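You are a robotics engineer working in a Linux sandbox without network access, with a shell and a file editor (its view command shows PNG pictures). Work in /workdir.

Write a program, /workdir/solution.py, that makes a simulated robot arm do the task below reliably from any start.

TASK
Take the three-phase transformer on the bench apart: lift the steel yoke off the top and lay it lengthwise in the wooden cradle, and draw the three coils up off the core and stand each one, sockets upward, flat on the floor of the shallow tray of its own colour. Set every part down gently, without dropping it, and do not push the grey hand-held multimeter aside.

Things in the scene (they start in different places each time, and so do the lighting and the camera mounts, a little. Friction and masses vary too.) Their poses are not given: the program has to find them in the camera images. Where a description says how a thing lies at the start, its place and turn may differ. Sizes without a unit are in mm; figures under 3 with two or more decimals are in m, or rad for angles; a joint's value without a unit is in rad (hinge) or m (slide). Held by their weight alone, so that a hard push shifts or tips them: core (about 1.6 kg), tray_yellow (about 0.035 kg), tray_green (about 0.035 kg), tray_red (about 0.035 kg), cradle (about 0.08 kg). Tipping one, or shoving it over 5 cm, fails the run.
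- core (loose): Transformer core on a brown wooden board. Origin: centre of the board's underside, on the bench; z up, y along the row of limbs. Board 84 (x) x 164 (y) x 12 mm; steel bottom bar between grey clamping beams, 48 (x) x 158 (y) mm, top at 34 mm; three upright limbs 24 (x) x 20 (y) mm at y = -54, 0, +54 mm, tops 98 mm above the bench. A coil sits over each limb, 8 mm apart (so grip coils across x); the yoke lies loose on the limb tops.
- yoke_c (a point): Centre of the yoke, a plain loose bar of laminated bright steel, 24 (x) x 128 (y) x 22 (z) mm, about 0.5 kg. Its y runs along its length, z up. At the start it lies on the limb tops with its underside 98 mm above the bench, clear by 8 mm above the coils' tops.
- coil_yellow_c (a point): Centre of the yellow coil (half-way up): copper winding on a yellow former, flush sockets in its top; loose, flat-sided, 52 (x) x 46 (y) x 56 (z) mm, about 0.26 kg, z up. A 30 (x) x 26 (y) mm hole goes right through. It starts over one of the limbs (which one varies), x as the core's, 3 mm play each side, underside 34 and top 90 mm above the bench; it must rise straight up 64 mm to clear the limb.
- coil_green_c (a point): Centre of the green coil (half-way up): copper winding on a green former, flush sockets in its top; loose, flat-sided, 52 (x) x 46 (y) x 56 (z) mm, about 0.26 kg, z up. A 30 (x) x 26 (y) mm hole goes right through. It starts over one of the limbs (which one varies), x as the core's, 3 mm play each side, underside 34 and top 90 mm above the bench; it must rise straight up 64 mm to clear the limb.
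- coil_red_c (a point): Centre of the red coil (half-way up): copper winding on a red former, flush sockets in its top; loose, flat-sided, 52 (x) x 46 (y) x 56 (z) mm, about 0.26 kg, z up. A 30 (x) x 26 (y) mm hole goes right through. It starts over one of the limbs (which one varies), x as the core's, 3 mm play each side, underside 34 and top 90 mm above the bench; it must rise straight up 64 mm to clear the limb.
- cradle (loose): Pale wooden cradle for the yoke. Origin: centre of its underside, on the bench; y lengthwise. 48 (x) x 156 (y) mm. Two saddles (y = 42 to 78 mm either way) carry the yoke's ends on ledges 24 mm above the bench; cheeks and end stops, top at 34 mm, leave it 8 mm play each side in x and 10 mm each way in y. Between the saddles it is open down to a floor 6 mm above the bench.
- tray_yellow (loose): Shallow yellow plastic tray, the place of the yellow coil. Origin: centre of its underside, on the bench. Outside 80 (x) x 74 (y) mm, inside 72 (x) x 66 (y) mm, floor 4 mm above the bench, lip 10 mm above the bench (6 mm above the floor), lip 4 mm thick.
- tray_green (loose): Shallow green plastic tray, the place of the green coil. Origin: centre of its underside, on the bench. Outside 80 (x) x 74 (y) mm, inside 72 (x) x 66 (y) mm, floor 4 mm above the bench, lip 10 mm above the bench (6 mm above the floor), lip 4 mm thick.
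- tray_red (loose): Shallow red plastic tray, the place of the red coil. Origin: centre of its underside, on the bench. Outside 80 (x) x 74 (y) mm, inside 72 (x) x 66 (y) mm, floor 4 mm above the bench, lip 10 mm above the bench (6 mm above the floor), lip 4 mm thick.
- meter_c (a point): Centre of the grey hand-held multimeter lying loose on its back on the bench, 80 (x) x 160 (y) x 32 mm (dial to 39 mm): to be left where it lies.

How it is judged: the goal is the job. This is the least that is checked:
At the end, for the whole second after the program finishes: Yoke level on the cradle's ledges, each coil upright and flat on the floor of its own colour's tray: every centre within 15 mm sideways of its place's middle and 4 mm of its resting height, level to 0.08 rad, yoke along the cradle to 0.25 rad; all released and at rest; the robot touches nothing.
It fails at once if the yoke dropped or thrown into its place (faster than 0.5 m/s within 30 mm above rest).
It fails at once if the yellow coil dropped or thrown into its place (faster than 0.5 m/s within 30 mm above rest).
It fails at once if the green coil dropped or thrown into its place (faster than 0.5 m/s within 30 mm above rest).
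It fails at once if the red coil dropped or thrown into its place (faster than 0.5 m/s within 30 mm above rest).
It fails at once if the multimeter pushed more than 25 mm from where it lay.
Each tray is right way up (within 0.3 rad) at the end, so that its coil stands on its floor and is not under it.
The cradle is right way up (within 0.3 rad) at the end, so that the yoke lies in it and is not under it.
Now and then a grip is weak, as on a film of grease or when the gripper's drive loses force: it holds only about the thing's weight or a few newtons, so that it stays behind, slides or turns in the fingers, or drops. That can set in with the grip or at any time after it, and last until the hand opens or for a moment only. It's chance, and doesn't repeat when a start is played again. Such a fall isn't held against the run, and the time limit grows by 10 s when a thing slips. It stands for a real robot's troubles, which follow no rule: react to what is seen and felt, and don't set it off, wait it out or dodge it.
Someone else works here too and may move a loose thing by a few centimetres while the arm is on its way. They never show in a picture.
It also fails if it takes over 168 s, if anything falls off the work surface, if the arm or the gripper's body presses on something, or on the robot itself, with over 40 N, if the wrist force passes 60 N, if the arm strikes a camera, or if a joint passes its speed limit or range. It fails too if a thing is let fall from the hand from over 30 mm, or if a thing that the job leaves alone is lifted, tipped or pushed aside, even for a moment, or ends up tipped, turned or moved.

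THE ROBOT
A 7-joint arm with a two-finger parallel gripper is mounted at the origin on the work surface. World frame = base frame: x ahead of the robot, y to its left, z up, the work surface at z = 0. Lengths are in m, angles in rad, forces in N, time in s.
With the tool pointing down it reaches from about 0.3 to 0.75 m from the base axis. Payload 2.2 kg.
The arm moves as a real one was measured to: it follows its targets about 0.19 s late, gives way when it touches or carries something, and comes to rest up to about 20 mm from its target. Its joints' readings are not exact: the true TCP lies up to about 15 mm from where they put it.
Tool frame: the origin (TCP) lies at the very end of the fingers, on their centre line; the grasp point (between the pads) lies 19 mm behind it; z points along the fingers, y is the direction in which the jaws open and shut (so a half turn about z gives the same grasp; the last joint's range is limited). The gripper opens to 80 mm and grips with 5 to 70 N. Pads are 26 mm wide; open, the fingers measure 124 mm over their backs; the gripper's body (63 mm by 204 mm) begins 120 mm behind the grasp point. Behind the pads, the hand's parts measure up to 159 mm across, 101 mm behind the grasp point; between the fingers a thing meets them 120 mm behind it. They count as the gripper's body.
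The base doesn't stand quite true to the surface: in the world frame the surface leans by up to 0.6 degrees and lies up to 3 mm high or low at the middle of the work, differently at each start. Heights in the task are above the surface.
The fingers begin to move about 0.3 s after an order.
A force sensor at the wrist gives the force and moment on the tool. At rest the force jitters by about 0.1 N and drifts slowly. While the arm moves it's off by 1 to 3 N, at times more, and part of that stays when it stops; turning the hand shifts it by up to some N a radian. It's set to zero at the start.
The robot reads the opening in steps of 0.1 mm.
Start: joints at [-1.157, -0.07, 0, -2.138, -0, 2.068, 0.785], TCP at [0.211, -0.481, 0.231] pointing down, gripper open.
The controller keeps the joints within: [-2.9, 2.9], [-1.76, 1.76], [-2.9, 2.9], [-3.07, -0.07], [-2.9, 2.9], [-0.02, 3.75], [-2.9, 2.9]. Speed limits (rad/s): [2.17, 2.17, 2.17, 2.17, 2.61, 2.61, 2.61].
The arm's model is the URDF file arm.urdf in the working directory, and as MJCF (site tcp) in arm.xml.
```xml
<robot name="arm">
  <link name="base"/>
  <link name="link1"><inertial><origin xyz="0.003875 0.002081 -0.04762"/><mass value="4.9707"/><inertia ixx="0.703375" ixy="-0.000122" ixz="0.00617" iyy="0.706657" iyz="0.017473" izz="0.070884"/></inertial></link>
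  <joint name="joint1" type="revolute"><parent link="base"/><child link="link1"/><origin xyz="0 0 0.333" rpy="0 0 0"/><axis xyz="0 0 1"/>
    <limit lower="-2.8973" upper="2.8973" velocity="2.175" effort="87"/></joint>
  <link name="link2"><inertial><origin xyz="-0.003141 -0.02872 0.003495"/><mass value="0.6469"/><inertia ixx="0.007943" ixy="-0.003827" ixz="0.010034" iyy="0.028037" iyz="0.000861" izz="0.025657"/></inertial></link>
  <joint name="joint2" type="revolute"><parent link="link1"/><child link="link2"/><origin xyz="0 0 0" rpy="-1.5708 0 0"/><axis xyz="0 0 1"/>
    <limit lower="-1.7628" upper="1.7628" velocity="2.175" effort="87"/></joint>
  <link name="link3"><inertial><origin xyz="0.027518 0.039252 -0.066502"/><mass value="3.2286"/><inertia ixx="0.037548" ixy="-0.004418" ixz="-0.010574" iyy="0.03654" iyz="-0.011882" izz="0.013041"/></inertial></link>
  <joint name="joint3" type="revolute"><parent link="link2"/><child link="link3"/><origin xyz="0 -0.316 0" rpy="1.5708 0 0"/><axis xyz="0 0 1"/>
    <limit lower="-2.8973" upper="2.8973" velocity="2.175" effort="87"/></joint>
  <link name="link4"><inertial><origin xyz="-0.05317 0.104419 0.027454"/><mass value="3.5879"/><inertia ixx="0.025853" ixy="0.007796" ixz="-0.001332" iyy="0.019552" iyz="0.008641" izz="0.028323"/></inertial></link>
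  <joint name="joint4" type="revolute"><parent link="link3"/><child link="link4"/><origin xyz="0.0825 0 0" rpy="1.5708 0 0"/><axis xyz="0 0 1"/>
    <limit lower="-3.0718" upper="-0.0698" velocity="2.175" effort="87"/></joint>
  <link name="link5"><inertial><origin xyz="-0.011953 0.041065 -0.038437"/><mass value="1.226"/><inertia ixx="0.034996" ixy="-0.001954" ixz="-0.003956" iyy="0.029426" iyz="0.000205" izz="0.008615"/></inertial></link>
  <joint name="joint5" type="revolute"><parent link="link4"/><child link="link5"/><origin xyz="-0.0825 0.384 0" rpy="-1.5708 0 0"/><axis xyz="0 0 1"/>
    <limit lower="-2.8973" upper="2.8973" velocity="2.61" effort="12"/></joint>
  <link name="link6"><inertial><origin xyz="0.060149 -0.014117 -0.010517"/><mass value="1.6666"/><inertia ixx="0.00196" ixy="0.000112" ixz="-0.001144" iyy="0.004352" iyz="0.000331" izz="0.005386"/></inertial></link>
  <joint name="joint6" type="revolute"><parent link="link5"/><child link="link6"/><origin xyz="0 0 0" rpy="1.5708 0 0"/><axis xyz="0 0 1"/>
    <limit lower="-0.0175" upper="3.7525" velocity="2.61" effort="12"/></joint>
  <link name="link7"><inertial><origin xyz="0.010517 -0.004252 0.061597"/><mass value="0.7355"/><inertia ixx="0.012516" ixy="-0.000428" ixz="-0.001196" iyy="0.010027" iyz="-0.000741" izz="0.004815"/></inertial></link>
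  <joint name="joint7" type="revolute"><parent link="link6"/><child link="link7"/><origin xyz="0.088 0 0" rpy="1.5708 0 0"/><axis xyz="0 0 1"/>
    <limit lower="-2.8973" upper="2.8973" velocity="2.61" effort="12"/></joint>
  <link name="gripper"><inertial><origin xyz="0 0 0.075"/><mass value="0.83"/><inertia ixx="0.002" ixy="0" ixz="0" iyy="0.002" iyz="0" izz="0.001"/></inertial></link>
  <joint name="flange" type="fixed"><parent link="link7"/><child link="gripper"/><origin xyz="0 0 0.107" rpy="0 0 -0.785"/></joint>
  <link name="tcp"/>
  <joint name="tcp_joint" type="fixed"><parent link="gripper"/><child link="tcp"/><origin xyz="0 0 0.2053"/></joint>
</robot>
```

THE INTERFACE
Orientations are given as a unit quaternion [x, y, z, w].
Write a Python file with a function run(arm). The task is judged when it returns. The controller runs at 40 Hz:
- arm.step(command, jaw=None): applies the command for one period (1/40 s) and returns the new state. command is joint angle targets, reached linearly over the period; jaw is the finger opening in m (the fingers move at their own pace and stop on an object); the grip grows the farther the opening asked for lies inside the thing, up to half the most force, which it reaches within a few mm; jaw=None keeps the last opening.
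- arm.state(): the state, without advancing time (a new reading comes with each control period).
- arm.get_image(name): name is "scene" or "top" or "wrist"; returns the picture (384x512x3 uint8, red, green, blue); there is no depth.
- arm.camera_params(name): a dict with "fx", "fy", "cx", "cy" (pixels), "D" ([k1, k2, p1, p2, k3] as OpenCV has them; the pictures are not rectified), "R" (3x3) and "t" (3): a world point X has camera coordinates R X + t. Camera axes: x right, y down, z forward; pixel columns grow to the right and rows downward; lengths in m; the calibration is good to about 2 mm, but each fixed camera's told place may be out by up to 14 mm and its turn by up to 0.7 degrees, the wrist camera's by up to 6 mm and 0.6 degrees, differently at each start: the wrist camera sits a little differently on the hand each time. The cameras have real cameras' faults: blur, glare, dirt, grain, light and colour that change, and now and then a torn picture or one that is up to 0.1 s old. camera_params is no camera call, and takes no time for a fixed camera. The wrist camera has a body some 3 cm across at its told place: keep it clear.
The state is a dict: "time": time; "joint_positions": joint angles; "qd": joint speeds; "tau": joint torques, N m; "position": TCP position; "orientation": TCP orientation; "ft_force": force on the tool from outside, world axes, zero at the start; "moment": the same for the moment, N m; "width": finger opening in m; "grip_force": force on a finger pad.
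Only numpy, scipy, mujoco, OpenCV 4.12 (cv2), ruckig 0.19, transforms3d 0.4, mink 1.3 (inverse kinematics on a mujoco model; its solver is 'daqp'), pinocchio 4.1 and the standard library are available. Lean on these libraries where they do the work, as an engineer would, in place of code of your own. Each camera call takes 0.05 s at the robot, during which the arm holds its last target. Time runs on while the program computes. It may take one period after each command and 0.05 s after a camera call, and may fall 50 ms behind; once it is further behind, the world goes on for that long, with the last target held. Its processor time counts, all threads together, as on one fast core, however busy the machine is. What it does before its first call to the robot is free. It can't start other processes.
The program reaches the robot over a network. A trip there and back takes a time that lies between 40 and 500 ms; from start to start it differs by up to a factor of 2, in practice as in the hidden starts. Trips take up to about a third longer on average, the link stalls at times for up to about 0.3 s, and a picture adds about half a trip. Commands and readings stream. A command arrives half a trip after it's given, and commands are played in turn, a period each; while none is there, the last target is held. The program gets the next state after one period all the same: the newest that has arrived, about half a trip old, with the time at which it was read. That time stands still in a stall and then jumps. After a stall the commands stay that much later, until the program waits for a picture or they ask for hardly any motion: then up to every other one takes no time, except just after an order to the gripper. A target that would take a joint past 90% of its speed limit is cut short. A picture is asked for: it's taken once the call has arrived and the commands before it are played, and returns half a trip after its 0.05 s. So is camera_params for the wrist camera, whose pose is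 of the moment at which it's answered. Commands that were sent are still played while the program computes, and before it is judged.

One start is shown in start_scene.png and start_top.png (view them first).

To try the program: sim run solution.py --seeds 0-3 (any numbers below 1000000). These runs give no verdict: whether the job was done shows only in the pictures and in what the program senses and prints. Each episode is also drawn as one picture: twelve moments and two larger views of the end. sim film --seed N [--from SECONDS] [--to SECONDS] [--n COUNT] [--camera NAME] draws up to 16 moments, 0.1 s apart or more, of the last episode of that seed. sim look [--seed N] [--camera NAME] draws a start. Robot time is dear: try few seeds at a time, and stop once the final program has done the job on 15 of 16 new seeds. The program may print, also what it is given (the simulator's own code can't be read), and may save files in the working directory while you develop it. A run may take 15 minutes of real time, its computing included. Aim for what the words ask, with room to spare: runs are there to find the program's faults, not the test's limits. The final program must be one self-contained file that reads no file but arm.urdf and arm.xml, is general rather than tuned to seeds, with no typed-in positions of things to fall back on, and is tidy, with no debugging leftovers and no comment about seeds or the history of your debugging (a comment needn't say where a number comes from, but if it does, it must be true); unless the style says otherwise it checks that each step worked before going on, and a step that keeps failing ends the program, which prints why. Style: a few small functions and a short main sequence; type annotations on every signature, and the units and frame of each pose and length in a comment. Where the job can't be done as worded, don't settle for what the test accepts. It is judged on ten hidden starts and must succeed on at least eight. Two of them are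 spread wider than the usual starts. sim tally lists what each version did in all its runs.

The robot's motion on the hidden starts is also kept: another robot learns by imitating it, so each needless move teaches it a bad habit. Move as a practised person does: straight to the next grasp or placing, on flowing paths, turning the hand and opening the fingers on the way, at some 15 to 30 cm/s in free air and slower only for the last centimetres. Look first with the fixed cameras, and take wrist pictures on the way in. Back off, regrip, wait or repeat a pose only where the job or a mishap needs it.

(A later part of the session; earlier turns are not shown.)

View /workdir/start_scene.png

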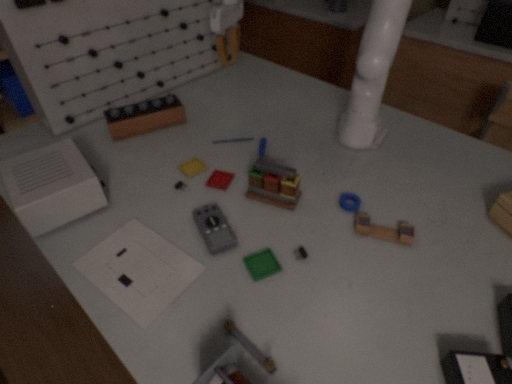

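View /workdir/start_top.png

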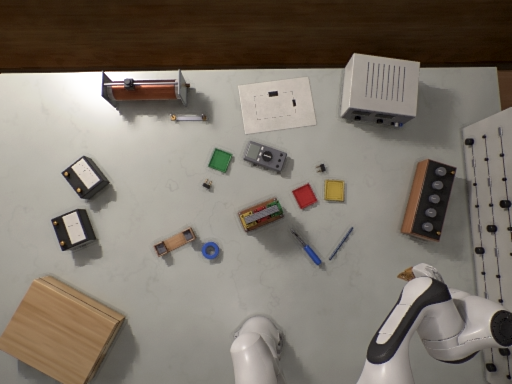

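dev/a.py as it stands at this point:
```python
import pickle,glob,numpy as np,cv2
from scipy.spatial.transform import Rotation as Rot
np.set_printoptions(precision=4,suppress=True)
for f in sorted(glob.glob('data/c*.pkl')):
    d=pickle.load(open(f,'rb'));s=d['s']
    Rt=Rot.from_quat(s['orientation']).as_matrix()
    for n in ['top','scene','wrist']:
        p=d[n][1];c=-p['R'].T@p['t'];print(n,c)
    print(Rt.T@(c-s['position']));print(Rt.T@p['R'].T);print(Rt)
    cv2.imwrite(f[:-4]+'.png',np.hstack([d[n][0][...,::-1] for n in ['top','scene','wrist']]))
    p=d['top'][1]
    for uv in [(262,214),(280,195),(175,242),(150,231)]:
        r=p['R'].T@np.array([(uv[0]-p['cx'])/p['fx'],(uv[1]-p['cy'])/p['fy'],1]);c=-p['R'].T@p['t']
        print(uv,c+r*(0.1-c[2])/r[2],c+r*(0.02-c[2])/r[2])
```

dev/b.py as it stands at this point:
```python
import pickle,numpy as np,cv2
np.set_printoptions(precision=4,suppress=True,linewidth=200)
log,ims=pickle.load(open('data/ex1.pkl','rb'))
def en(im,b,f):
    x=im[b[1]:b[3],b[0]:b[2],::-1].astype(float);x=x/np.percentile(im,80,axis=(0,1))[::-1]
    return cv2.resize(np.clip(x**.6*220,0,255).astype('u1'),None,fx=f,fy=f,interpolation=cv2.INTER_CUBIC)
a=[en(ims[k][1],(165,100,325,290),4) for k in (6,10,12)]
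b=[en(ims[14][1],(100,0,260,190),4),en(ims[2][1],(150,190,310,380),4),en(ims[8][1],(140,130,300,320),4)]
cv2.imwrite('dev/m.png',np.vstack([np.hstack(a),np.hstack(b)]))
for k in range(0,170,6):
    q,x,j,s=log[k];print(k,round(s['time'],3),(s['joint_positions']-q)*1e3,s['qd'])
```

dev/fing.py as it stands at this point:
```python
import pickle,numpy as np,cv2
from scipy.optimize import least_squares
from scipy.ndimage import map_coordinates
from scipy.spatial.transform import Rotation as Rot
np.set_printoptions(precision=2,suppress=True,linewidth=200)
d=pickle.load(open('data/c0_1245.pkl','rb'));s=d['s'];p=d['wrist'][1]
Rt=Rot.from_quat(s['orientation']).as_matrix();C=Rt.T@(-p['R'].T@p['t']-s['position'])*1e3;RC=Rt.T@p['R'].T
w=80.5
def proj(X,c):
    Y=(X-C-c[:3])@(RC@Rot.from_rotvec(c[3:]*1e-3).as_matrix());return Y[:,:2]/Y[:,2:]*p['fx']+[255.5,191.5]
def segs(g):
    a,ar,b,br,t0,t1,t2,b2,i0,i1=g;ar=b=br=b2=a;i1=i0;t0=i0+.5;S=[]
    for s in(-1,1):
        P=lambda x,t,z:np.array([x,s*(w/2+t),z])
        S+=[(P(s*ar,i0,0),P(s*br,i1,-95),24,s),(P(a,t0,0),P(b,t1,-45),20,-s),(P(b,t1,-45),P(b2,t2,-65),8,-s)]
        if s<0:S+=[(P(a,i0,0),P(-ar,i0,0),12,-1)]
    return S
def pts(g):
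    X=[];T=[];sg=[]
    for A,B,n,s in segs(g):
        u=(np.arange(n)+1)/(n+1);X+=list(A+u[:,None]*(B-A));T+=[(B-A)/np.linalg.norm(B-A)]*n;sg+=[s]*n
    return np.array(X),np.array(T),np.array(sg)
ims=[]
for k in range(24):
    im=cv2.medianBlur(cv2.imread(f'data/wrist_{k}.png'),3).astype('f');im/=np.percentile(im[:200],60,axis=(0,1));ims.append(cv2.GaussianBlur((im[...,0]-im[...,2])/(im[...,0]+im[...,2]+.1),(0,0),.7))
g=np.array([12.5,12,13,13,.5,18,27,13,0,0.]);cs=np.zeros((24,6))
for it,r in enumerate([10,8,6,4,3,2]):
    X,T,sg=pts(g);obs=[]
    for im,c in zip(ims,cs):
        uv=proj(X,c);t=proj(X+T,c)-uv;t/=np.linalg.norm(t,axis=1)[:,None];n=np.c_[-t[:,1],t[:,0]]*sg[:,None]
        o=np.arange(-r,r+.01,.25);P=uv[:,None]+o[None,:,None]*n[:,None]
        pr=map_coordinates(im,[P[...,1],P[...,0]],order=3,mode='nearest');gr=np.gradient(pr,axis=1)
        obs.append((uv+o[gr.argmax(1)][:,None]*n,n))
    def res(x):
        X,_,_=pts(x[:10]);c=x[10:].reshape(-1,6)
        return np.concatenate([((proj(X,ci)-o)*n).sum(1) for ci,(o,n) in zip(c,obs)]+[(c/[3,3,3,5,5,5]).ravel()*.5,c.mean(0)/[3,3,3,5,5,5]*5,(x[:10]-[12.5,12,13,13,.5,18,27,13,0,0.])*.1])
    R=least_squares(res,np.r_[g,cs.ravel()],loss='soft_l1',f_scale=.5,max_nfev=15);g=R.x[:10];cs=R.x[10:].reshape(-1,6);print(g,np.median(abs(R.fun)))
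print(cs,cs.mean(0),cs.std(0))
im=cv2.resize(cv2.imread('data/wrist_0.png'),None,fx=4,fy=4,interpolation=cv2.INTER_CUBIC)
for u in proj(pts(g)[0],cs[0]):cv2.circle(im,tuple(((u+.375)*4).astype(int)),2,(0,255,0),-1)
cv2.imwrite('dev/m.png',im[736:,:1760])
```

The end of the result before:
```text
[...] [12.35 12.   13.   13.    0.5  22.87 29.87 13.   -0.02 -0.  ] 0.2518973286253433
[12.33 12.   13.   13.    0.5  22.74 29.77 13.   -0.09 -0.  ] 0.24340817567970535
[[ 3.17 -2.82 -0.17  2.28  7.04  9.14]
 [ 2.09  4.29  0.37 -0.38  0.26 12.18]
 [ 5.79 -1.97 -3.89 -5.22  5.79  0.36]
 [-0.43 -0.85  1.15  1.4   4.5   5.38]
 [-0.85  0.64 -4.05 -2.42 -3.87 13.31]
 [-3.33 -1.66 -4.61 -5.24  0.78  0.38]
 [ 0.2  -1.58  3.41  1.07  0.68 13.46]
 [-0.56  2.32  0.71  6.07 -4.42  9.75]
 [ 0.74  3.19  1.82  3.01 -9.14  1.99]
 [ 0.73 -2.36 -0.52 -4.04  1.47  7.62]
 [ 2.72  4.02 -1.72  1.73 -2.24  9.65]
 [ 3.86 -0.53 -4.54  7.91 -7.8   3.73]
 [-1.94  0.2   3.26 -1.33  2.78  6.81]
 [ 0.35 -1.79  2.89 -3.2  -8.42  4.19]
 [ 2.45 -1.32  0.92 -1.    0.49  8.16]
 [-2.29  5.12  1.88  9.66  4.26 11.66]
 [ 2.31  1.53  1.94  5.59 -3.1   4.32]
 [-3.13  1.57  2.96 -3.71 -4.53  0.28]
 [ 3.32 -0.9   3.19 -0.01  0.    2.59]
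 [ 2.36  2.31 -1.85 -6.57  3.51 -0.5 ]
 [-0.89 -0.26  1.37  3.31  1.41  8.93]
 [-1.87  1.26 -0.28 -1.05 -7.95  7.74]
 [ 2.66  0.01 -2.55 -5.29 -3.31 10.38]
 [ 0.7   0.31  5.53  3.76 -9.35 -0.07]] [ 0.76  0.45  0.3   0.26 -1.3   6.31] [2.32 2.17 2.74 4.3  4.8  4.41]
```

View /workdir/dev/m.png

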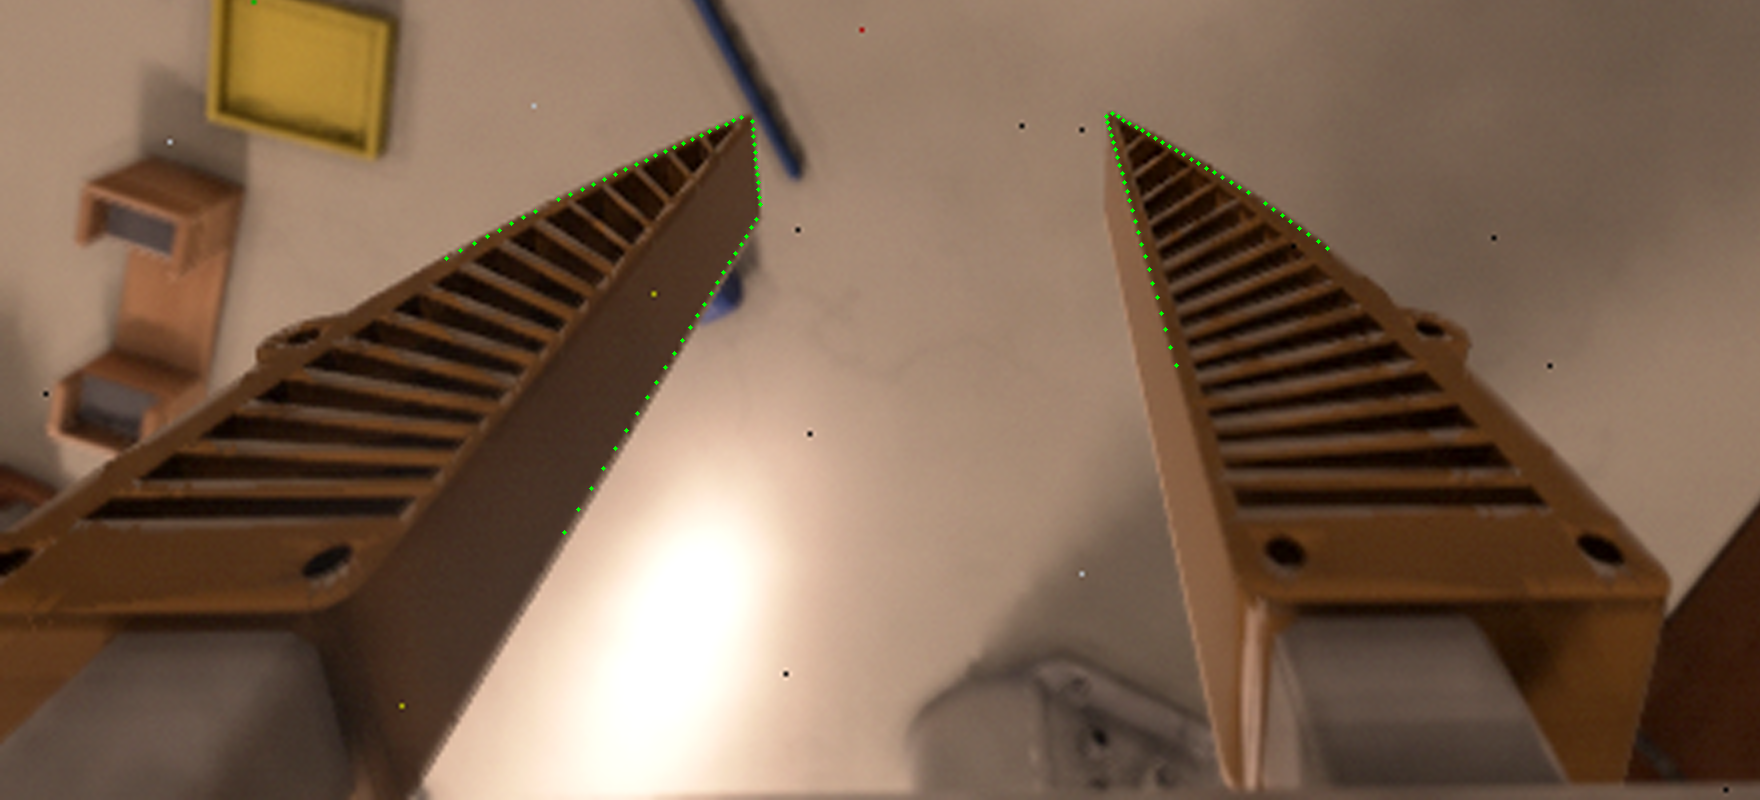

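```bash
cd /workdir; cat > solution.py <<'E'
"""Take the three-phase transformer apart: the yoke into its cradle, each coil into its tray.

The fixed cameras find everything roughly. A wrist picture on the way in to each grasp and
each placing gives the exact pose relative to the hand, and the wrist force finds the floor.

Units are m, rad, N and s unless a comment says otherwise. A `pose` is a 4x4 matrix from a
thing's own frame to the world (base) frame. A `hand` is (x, y, z, yaw, pitch) of the TCP in
the world frame: pointing down, turned by yaw about world z and by pitch about the jaw axis.
"""
from dataclasses import dataclass, replace
from itertools import permutations, product
from typing import Any, Callable, Iterable, Optional, Sequence

import cv2
import mink
import mujoco
import numpy as np
from ruckig import InputParameter, Ruckig, Trajectory
from scipy.ndimage import maximum_filter
from scipy.optimize import least_squares
from scipy.spatial.transform import Rotation

Array = np.ndarray
State = dict[str, Any]
cv2.setNumThreads(1)


class StepFailed(Exception):
    """A step did not work; the message says why."""


# ---------------------------------------------------------------- things

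COLOURS = {"yellow": (0.85, 0.68, 0.10), "green": (0.14, 0.45, 0.16), "red": (0.65, 0.08, 0.08)}
BENCH, STEEL, DARK = (1.0, 1.0, 1.0), (0.5, 0.5, 0.53), (0.25, 0.25, 0.26)  # RGB, bench = 1
WOOD, BROWN, COPPER = (0.9, 0.6, 0.35), (0.45, 0.22, 0.1), (0.55, 0.28, 0.1)
LIMB_Y = (-0.054, 0.0, 0.054)  # m, core frame
LIMB_TOP = 0.098  # m above the bench
CORNERS = np.array(list(product((-1, 1), repeat=3)), float)


@dataclass(eq=False)
class Thing:
    name: str
    boxes: Array  # one row per box: centre and half size (m, own frame), RGB
    pose: Array

    def corners(self) -> Array:
        """The corners of all its boxes (m, world frame)."""
        own = self.boxes[:, None, :3] + CORNERS * self.boxes[:, None, 3:6]
        return apply(self.pose, own.reshape(-1, 3))

    def size(self) -> Array:
        """Extent along its own axes (m)."""
        return np.ptp(replace(self, pose=np.eye(4)).corners(), axis=0)


def make_pose(position: Sequence[float], rotvec: Sequence[float] = (0, 0, 0)) -> Array:
    pose = np.eye(4)
    pose[:3, :3], pose[:3, 3] = Rotation.from_rotvec(rotvec).as_matrix(), position
    return pose


def apply(pose: Array, points: Array) -> Array:
    return points @ pose[:3, :3].T + pose[:3, 3]


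def yaw_of(pose: Array) -> float:
    return float(np.arctan2(pose[1, 0], pose[0, 0]))


def nearest_angle(angle: float, period: float, wanted: float) -> float:
    """The angle plus the whole number of periods that brings it closest to `wanted`."""
    return angle + period * round((wanted - angle) / period)


def moved(group: Sequence[Thing], shift: Sequence[float], turn: float = 0.0) -> list[Thing]:
    """Copies, turned about the vertical through the first one and shifted (m, world frame)."""
    pivot = group[0].pose[:3, 3]
    motion = make_pose(pivot + shift, (0, 0, turn)) @ make_pose(-pivot)
    return [replace(thing, pose=motion @ thing.pose) for thing in group]


def build(name: str, position: Sequence[float], *rows: tuple) -> Thing:
    """A thing from boxes (x, y, bottom, top, size in x, size in y, RGB), in mm in its frame."""
    boxes = [[x / 1e3, y / 1e3, (low + top) / 2e3, dx / 2e3, dy / 2e3, (top - low) / 2e3, *rgb]
             for x, y, low, top, dx, dy, rgb in rows]
    return Thing(name, np.array(boxes), make_pose(position))


def make_transformer(order: Sequence[str]) -> list[Thing]:
    """Core, yoke and the coils in the given order of colours, assembled at the origin."""
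    core = build("core", (0, 0, 0), (0, 0, 0, 12, 84, 164, BROWN), (0, 0, 12, 34, 48, 158, STEEL),
                 *[(0, 1e3 * y, 34, 98, 24, 20, STEEL) for y in LIMB_Y])
    yoke = build("yoke", (0, 0, 0.109), (0, 0, -11, 11, 24, 128, STEEL))
    coils = [build(f"{colour} coil", (0, y, 0.062), (0, 0, 23, 28, 52, 46, COLOURS[colour]),
                   (0, 0, -28, -23, 52, 46, COLOURS[colour]), (0, 0, -23, 23, 52, 46, COPPER),
                   (0, 0, -28.1, 28.1, 30, 26, DARK)) for colour, y in zip(order, LIMB_Y)]
    return [core, yoke, *coils]


def make_tray(colour: str) -> Thing:
    rgb = COLOURS[colour]
    return build(f"{colour} tray", (0, 0, 0), (0, 0, 0, 4, 80, 74, rgb),
                 *[(38 * s, 0, 4, 10, 4, 74, rgb) for s in (-1, 1)],
                 *[(0, 35 * s, 4, 10, 72, 4, rgb) for s in (-1, 1)])


def make_cradle() -> Thing:
    saddles = [row for s in (-1, 1) for row in (
        (0, 60 * s, 6, 23, 48, 36, WOOD), (0, 58 * s, 23, 24, 40, 32, DARK),
        (0, 76 * s, 23, 34, 40, 4, WOOD), (22, 60 * s, 23, 34, 4, 36, WOOD),
        (-22, 60 * s, 23, 34, 4, 36, WOOD))]
    return build("cradle", (0, 0, 0), (0, 0, 0, 6, 48, 156, WOOD), *saddles)


# ---------------------------------------------------------------- vision

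FINGER_RGB = (0.6, 0.36, 0.12)


@dataclass
class View:
    features: Array  # per pixel: two chroma values and a log brightness
    clear: Array  # per pixel: 1 where nothing known hides the bench
    intrinsics: Array
    pose: Array  # camera frame to world frame

    def project(self, points: Array) -> Array:
        """Pixels of points given in m in the world frame."""
        rays = (points - self.pose[:3, 3]) @ self.pose[:3, :3] @ self.intrinsics.T
        return rays[..., :2] / np.maximum(rays[..., 2:], 1e-3)

    def without(self, outlines: Iterable[Array]) -> "View":
        """The view with the convex hull of each set of points (m, world frame) masked out."""
        clear = self.clear.copy()
        for points in outlines:
            hull = cv2.convexHull(self.project(points).round().astype(np.int32))
            cv2.fillConvexPoly(clear, hull, 0)
            cv2.polylines(clear, [hull], True, 0, 5)
        return replace(self, clear=clear)


def colour_features(rgb: Array) -> Array:
    """Chroma, which shadows hardly change, and a lightly weighted log brightness."""
    red, green, blue = np.moveaxis(rgb, -1, 0)
    total = red + green + blue + 0.15
    return np.stack([(red - green) / total, ((red + green) / 2 - blue) / total,
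                     0.15 * np.log(total / 3.15)], -1).astype(np.float32)


def make_view(image: Array, params: dict[str, Any], pose: Array) -> View:
    """Undistort a picture and balance its colours on the bench, which fills its middle."""
    intrinsics = np.array([[params["fx"], 0, params["cx"]], [0, params["fy"], params["cy"]],
                           [0, 0, 1]])
    rgb = cv2.GaussianBlur(cv2.medianBlur(image, 3).astype(np.float32), (0, 0), 0.6)
    if np.any(params["D"]):
        rgb = cv2.undistort(rgb, intrinsics, np.asarray(params["D"]))
    rgb /= np.maximum(np.percentile(rgb[80:240:4, 100:412:4], 65, axis=(0, 1)), 1)
    return View(colour_features(rgb), np.ones(image.shape[:2], np.float32), intrinsics, pose)


def camera_pose(params: dict[str, Any]) -> Array:
    pose = np.eye(4)
    pose[:3, :3], pose[:3, 3] = params["R"], params["t"]
    return np.linalg.inv(pose)


def sample(image: Array, pixels: Array) -> Array:
    """Bilinear values at a 2-D array of pixels; zero outside the picture."""
    return cv2.remap(image, pixels.astype(np.float32), None, cv2.INTER_LINEAR)


def raycast(group: Sequence[Thing], eye: Array, targets: Array) -> tuple[Array, Array]:
    """Where rays from eye to targets (m, world) first hit, 1 being the target; and the RGB."""
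    depths = []
    for thing in group:
        start = (eye - thing.pose[:3, 3]) @ thing.pose[:3, :3]
        slowness = (1 / ((targets - eye) @ thing.pose[:3, :3] + 1e-12)).T.astype(np.float32)
        middle = (thing.boxes[:, :3, None] - start[:, None]).astype(np.float32) * slowness
        half = thing.boxes[:, 3:6, None].astype(np.float32) * np.abs(slowness)
        enter, leave = (middle - half).max(1), (middle + half).min(1)
        depths.append(np.where(enter < leave, enter, np.inf))
    depths = np.vstack([*depths, np.full(len(targets), 1e6, np.float32)])
    palette = np.vstack([*(thing.boxes[:, 6:] for thing in group), BENCH])
    return depths.min(0), palette[depths.argmin(0)]


def plane_grid(centre: Array, cells: Array, cell: float) -> Array:
    """Points (m, world frame) on a level grid that runs `cells` each way from its centre."""
    x, y = np.meshgrid(*(np.arange(-n, n + 1) * cell for n in cells), indexing="ij")
    return centre + np.stack([x, y, np.zeros_like(x)], -1)


def match_scores(view: View, guesses: Sequence[list[Thing]], reach: Array, cell: float) -> Array:
    """Colour correlation of each guess with the view, for shifts of up to `reach` cells in x, y."""
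    eye, first = view.pose[:3, 3], guesses[0]
    height = np.mean([apply(t.pose, t.boxes[:, :3] + t.boxes[:, 3:6] * (0, 0, 1))[:, 2].mean()
                      for t in first])
    centre = np.append(first[0].pose[:2, 3], height)
    rays = np.vstack([thing.corners() for guess in guesses for thing in guess]) - eye
    footprint = eye + rays * (height - eye[2]) / rays[:, 2:]
    halo = round(0.012 / cell)
    cells = np.ceil(np.abs(footprint - centre)[:, :2].max(0) / cell).astype(int) + halo
    pixels = view.project(plane_grid(centre, cells + reach, cell))
    clear = sample(view.clear, pixels)
    seen = sample(view.features, pixels) * clear[..., None]
    energy = (seen ** 2).sum(-1) + 0.03 ** 2 * clear
    grid = plane_grid(centre, cells, cell)
    scores = []
    for guess in guesses:
        depth, rgb = raycast(guess, eye, grid.reshape(-1, 3))
        drawn = colour_features(rgb).reshape(grid.shape)
        inside = (depth < 1e5).reshape(grid.shape[:2])
        window = maximum_filter(inside, 2 * halo + 1).astype(np.float32)
        power = (drawn ** 2).sum(-1)
        shown = np.maximum(cv2.matchTemplate(clear, power, cv2.TM_CCORR), 0.3 * power.sum())
        found = np.maximum(cv2.matchTemplate(energy, window, cv2.TM_CCORR), 1e-3)
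        scores.append(cv2.matchTemplate(seen, drawn, cv2.TM_CCORR) / np.sqrt(shown * found))
    return np.array(scores)


def best_guess(scores: Array, guesses: Sequence[list[Thing]], cell: float) -> list[Thing]:
    index, *peak = np.unravel_index(scores.argmax(), scores.shape)
    return moved(guesses[index], np.append((peak - np.array(scores.shape[1:]) // 2) * cell, 0))


def search(view: View, guesses: Sequence[list[Thing]], radius: float,
           cell: float) -> tuple[list[Thing], float]:
    """The guess that matches best within `radius` (m) of its place, moved there; its score."""
    scores = match_scores(view, guesses, np.full(2, round(radius / cell)), cell)
    return best_guess(scores, guesses, cell), float(scores.max())


def along(start: Array, end: Array, spacing: float) -> Array:
    """Rows of (point, direction) on a line, without its ends."""
    length = np.linalg.norm(end - start)
    inner = np.linspace(start, end, int(length / spacing) + 2)[1:-1]
    return np.hstack([inner, np.broadcast_to((end - start) / length, inner.shape)])


def image_normals(view: View, edges: Array) -> Array:
    step = view.project(edges[:, :3] + 1e-3 * edges[:, 3:6]) - view.project(edges[:, :3])
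    return step[:, ::-1] * (-1, 1) / (np.linalg.norm(step, axis=1, keepdims=True) + 1e-9)


def visible_edges(view: View, thing: Thing, group: Sequence[Thing]) -> Array:
    """Rows of (point, direction, expected feature step) on its visible colour edges; world frame."""
    lines = [along(box[:3] + a * box[3:6], box[:3] + b * box[3:6], 0.003) for box in thing.boxes
             for a in CORNERS for b in CORNERS if np.sum(a != b) == 1 and b.sum() > a.sum()]
    own, eye = np.vstack(lines), view.pose[:3, 3]
    edges = np.hstack([apply(thing.pose, own[:, :3]), own[:, 3:] @ thing.pose[:3, :3].T])
    edges = edges[raycast(group, eye, edges[:, :3])[0] > 0.997]
    across = image_normals(view, edges) @ view.pose[:3, :2].T * 0.0015
    after, before = (colour_features(raycast(group, eye, edges[:, :3] + side * across)[1])
                     for side in (1, -1))
    return np.hstack([edges, after - before])[np.linalg.norm(after - before, axis=1) > 0.05]


def fit_edges(view: View, edges: Array, modes: Array, radii: Sequence[float]) -> tuple[Array, Array]:
    """Amounts of each mode (a 1-sigma motion of every edge point, m) that lay the edges on the
    picture's, searching within `radii` pixels in turn. Also whether each point found its edge."""
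    amounts, normals = np.zeros(len(modes)), image_normals(view, edges)
    origin = view.project(edges[:, :3])
    slopes = ((view.project(edges[:, :3] + modes) - view.project(edges[:, :3] - modes)) / 2)
    rates = (slopes * normals).sum(-1).T
    contrast = edges[:, 6:] / np.linalg.norm(edges[:, 6:], axis=1, keepdims=True)
    for radius in radii:
        offsets = np.arange(-radius, radius + 0.1, 0.25)
        pixels = view.project(edges[:, :3] + np.tensordot(amounts, modes, 1))
        line = pixels[:, None] + offsets[:, None] * normals[:, None]
        step = (sample(view.features, line + normals[:, None])
                - sample(view.features, line - normals[:, None]))
        response = (step * contrast[:, None]).sum(-1)
        best = (response * np.exp(-0.5 * (offsets / radius) ** 2)).argmax(1)
        strength = response[np.arange(len(best)), best]
        weight = np.clip(strength / 0.06, 0, 1) * (sample(view.clear, line).min(1) > 0.9)
        gap = offsets[best] + ((pixels - origin) * normals).sum(1)
        system = np.vstack([rates * weight[:, None], np.eye(len(modes))])
        wanted = np.append(gap * weight, np.zeros(len(modes)))
        amounts = least_squares(lambda a: system @ a - wanted, amounts, lambda a: system.copy(),
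                                loss="cauchy", f_scale=radius / 3, max_nfev=15).x
    return amounts, (weight > 0.3) & (np.abs(rates @ amounts - gap) < 1.0)


def rigid_modes(points: Array, frame: Array, sigma: Array) -> Array:
    """Motions of the points for shifts along (m) and turns about (rad) the axes of a frame."""
    axes = frame[:3, :3].T[:, None]
    motions = np.vstack([np.broadcast_to(axes, (3, *points.shape)),
                         np.cross(axes, points - frame[:3, 3])])
    return motions * sigma[:, None, None]


def rigid_motion(frame: Array, twist: Array) -> Array:
    return frame @ make_pose(twist[:3], twist[3:]) @ np.linalg.inv(frame)


def refine(view: View, group: Sequence[Thing], axes: Array, sigma: Array,
           height_sigma: float) -> tuple[list[Thing], float]:
    """Fit each thing's edges. Each may move by `sigma` in a frame with the given axes at its
    origin, and all may rise together (m). Returns them and the share of edge points found."""
    edges = [visible_edges(view, thing, group) for thing in group]
    edges = [e[sample(view.clear, view.project(e[None, :, :3]))[0] > 0.9] if len(e) else e
             for e in edges]
    owner = np.concatenate([np.full(len(e), i) for i, e in enumerate(edges)])
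    if len(owner) < 12:
        return list(group), 0.0
    edges = np.vstack(edges)
    frames = [make_pose(t.pose[:3, 3], Rotation.from_matrix(axes).as_rotvec()) for t in group]
    modes = [rigid_modes(edges[:, :3], frame, sigma) * (owner == i)[:, None]
             for i, frame in enumerate(frames)]
    rise = np.broadcast_to((0, 0, height_sigma), (1, len(edges), 3))
    amounts, found = fit_edges(view, edges, np.vstack([*modes, rise]), (5, 3, 2))
    lift = make_pose((0, 0, amounts[-1] * height_sigma))
    return [replace(thing, pose=lift @ rigid_motion(frame, twist * sigma) @ thing.pose)
            for thing, frame, twist in zip(group, frames, amounts[:-1].reshape(-1, 6))
            ], float(found.mean())


def finger_points(side: int, width: float, rows: Sequence[Sequence[float]]) -> Array:
    """Points (m, tool frame) on a finger from rows of (x, distance behind the pad, z) in mm."""
    x, back, z = np.transpose(rows) / 1e3
    return np.stack([x, side * (width / 2 + back), z], 1)


def finger_outlines(tool: Array, narrow: float, wide: float) -> list[Array]:
    """Points (m, world frame) around each finger, for any opening between the two given (m)."""
    rows = [(x, back, z) for x in (-13, 13)
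            for back, z in ((0, 0), (24, -45), (33, -65), (45, -125), (0, -150))]
    return [apply(tool, np.vstack([finger_points(side, w, rows) for w in (narrow, wide)]))
            for side in (-1, 1)]


def fit_mount(view: View, width: float) -> tuple[Array, float]:
    """The wrist camera's pose in the tool frame, from the fingers' outlines in a view whose
    pose is the told one in that frame. Also the share of the outline that was found."""
    back = [(12.3, 0.5, 0), (12.3, 22.7, -45), (12.3, 29.8, -65)]
    left = finger_points(-1, width, [*back[::-1], (12.3, 0, 0), (-12.3, 0, 0), (-12.3, 0, -95)])
    right = finger_points(1, width, [(12.3, 0, -95), (12.3, 0, 0), *back])
    edges = np.vstack([along(a, b, 0.0025) for outline in (left, right)
                       for a, b in zip(outline, outline[1:])])
    inward = colour_features(np.array(FINGER_RGB)) * (1, 1, 0.3)
    edges = np.hstack([edges, np.tile(inward, (len(edges), 1))])
    sigma = np.array([0.004, 0.004, 0.004, 0.004, 0.004, 0.004])
    modes = rigid_modes(edges[:, :3], view.pose, sigma)
    amounts, found = fit_edges(view, edges, modes, (12, 8, 5, 3, 2))
    return np.linalg.inv(rigid_motion(view.pose, amounts * sigma)) @ view.pose, float(found.mean())
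E
cat > dev/vis.py <<'E'
import sys;sys.path.insert(0,'/workdir')
import pickle,glob,time,numpy as np,cv2
import solution as S
from solution import *
np.set_printoptions(precision=3,suppress=True,linewidth=200)
def en(im):
    x=im[...,::-1].astype(float);x/=np.percentile(x[:240],70,axis=(0,1));return np.clip(x**.7*200,0,255).astype('u1')
def overlay(im,view,group,f=3,half=95,label=''):
    o=cv2.resize(en(im),None,fx=f,fy=f,interpolation=cv2.INTER_CUBIC)
    m=cv2.resize(view.clear,None,fx=f,fy=f)<.5;o[m]=o[m]*.6+[60,0,0]
    for t in group:
        for u in view.project(visible_edges(view,t,group)[:,:3]):cv2.circle(o,tuple(((u+.5)*f-.5).round().astype(int)),1,(255,255,0),-1)
    c=view.project(np.mean([t.pose[:3,3] for t in group],0))*f
    o=cv2.getRectSubPix(o,(2*half*f*5//6,2*half*f),(float(c[0]),float(c[1])))
    cv2.putText(o,label,(3,14),0,.5,(0,0,255),1);return o
def sheet(L,n=4,fn='dev/m.png'):
    L=list(L)
    while len(L)%n:L.append(L[0]*0)
    cv2.imwrite(fn,np.vstack([np.hstack(L[i:i+n]) for i in range(0,len(L),n)]))
def tool(s):return make_pose(s['position'],Rotation.from_quat(s['orientation']).as_rotvec())
E
cat > dev/t1.py <<'E'
from vis import *
log,ims=pickle.load(open('data/ex1.pkl','rb'))
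_,im,p,s,_=ims[2];told=np.linalg.inv(tool(s))@camera_pose(p)
for k in range(24):
    m,q=fit_mount(make_view(cv2.imread(f'data/wrist_{k}.png')[...,::-1].copy(),p,told),.0805);print(k,(m-told)[:3,3]*1e3,Rotation.from_matrix(told[:3,:3].T@m[:3,:3]).as_rotvec()*1e3,round(q,2))
mount,q=fit_mount(make_view(im,p,told),.0805)
L=[]
T=[moved(make_transformer(o),(.5265,-.0924,0),-.1) for o in permutations(COLOURS)]
C=moved([make_cradle()],(.4,.39,0),.5);Y=moved([make_tray('yellow')],(.59,.18,0));G=moved([make_tray('green')],(.59,-.29,0));R=moved([make_tray('red')],(.36,-.26,0))
for k,gs in [(3,T),(6,T),(7,T),(8,T),(9,[C]),(10,[C]),(11,[Y]),(12,[Y]),(13,[G]),(14,[G]),(15,[R])]:
    _,im,p,s,_=ims[k];t0=time.time()
    v=make_view(im,p,tool(s)@mount).without(finger_outlines(tool(s),s['width'],s['width']));t1=time.time()
    g,sc=search(v,[moved(g,(0,0,0),a) for g in gs for a in np.arange(-.45,.46,.15)],.06,.004);t2=time.time()
    g,sc=search(v,[moved(g,(0,0,0),a) for a in np.arange(-.1,.11,.05)],.01,.002);t3=time.time()
    for turn in ([0,np.pi/2] if 'tray' in g[0].name else [0]):
      h=moved(g,(0,0,0),turn)
      for i in range(2):
        h,q=refine(v,h,np.eye(3),np.array([.003,.003,0,0,0,.06]),.008)
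      print(k,round(sc,2),round(q,2),[(t.name[:3],(t.pose[:3,3]*1e3).round(1).tolist(),round(yaw_of(t.pose),3)) for t in h],np.diff([t0,t1,t2,t3,time.time()]))
    L.append(overlay(im,v,h))
sheet(L)
E
export OMP_NUM_THREADS=1 OPENBLAS_NUM_THREADS=1; python dev/t1.py
```

View /workdir/dev/m.png

```text
0 [ 3.484 -2.619  0.079] [0.83  5.782 9.131] 1.0
1 [1.806 4.559 1.436] [ 0.866 -0.806 13.098] 0.99
2 [ 4.926 -1.025 -3.356] [-1.788  0.556  0.681] 0.95
3 [-0.38  -0.495  2.151] [0.546 1.73  5.015] 1.0
4 [-0.84   0.266 -4.543] [-0.388 -1.074 12.688] 0.95
5 [-3.579 -1.454 -3.318] [-3.51  -0.848 -0.122] 1.0
6 [ 0.068 -1.595  3.884] [ 2.245  0.309 12.973] 0.95
7 [0.439 1.916 0.766] [ 1.306 -2.233  7.509] 0.89
8 [1.085 3.037 2.06 ] [ 1.836 -7.852  0.829] 0.92
9 [ 0.65  -2.138 -0.425] [-2.856  0.095  7.607] 0.99
10 [ 2.883  3.764 -2.192] [ 1.982 -0.057 10.021] 0.97
11 [ 3.66  -0.302 -4.325] [ 8.769 -9.189  2.593] 0.99
12 [-2.267  0.446  4.552] [-0.283  0.798  6.233] 1.0
13 [ 0.114 -1.862  2.995] [-0.902 -7.453  5.916] 0.96
14 [ 2.413 -1.26   0.883] [0.288 0.704 8.967] 0.97
15 [-3.139  5.736  2.453] [15.104  1.322 11.775] 0.96
16 [2.517 1.268 1.687] [ 5.811 -0.843  4.415] 1.0
17 [-3.796  1.691  4.019] [-0.676 -5.315  0.116] 0.99
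18 [ 3.296 -0.774  4.452] [-0.152 -1.245  2.607] 0.99
19 [ 2.455  2.302 -1.221] [-6.318  1.872 -2.05 ] 1.0
20 [-0.725 -0.041  3.23 ] [ 0.829 -0.374  8.713] 0.96
21 [-1.943  1.077  1.125] [-0.928 -7.427  7.285] 1.0
22 [ 2.119  0.129 -1.958] [-2.216 -3.912 10.171] 0.99
23 [ 1.107 -0.175  4.09 ] [ 4.797 -4.611  0.475] 0.94
3 0.82 0.85 [('cor', [535.4, -99.6, 0.9], -0.156), ('yok', [536.9, -97.4, 109.9], -0.138), ('red', [528.2, -148.1, 62.9], -0.099), ('gre', [537.0, -99.2, 62.9], -0.194), ('yel', [545.1, -40.2, 62.9], -0.145)] [0.008 0.278 0.092 0.154]
6 0.83 0.86 [('cor', [535.6, -98.9, 0.6], -0.158), ('yok', [537.2, -96.6, 109.6], -0.143), ('red', [527.9, -148.1, 62.6], -0.114), ('gre', [536.5, -100.1, 62.6], -0.151), ('yel', [544.9, -41.8, 62.6], -0.041)] [0.01  0.367 0.103 0.136]
7 0.77 0.9 [('cor', [535.9, -98.3, 0.7], -0.154), ('yok', [537.0, -96.0, 109.7], -0.142), ('red', [527.8, -153.7, 62.7], -0.102), ('gre', [537.0, -98.6, 62.7], -0.162), ('yel', [543.9, -43.6, 62.7], -0.153)] [0.01  0.397 0.102 0.129]
8 0.83 0.93 [('cor', [535.7, -98.3, 0.6], -0.158), ('yok', [537.5, -96.1, 109.6], -0.133), ('red', [529.0, -147.9, 62.6], -0.145), ('gre', [537.0, -98.4, 62.6], -0.172), ('yel', [544.1, -43.8, 62.6], -0.153)] [0.007 0.352 0.087 0.091]
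9 0.72 0.69 [('cra', [402.9, 422.9, -1.3], 0.463)] [0.009 0.038 0.06  0.043]
10 0.75 0.61 [('cra', [402.5, 423.5, 1.4], 0.468)] [0.007 0.044 0.074 0.04 ]
11 0.93 0.86 [('yel', [628.6, 198.6, 14.5], -0.346)] [0.006 0.022 0.031 0.031]
11 0.93 0.85 [('yel', [636.7, 191.0, -14.2], 1.228)] [0.006 0.022 0.031 0.055]
12 0.92 0.84 [('yel', [627.4, 199.9, 18.4], -0.345)] [0.009 0.027 0.037 0.031]
12 0.92 0.83 [('yel', [624.9, 198.9, 38.1], 1.228)] [0.009 0.027 0.037 0.071]
13 0.8 0.99 [('gre', [623.0, -308.5, -1.8], 0.151)] [0.009 0.031 0.034 0.027]
13 0.8 0.91 [('gre', [618.2, -315.4, -20.3], 1.713)] [0.009 0.031 0.034 0.065]
14 0.86 0.99 [('gre', [623.2, -306.5, 1.1], 0.148)] [0.008 0.026 0.035 0.035]
14 0.86 0.92 [('gre', [618.8, -312.2, -7.9], 1.716)] [0.008 0.026 0.035 0.065]
15 0.98 0.99 [('red', [358.4, -277.3, 0.7], 0.287)] [0.009 0.028 0.035 0.031]
15 0.98 0.88 [('red', [363.8, -275.6, 21.4], 1.864)] [0.009 0.028 0.035 0.067]
```

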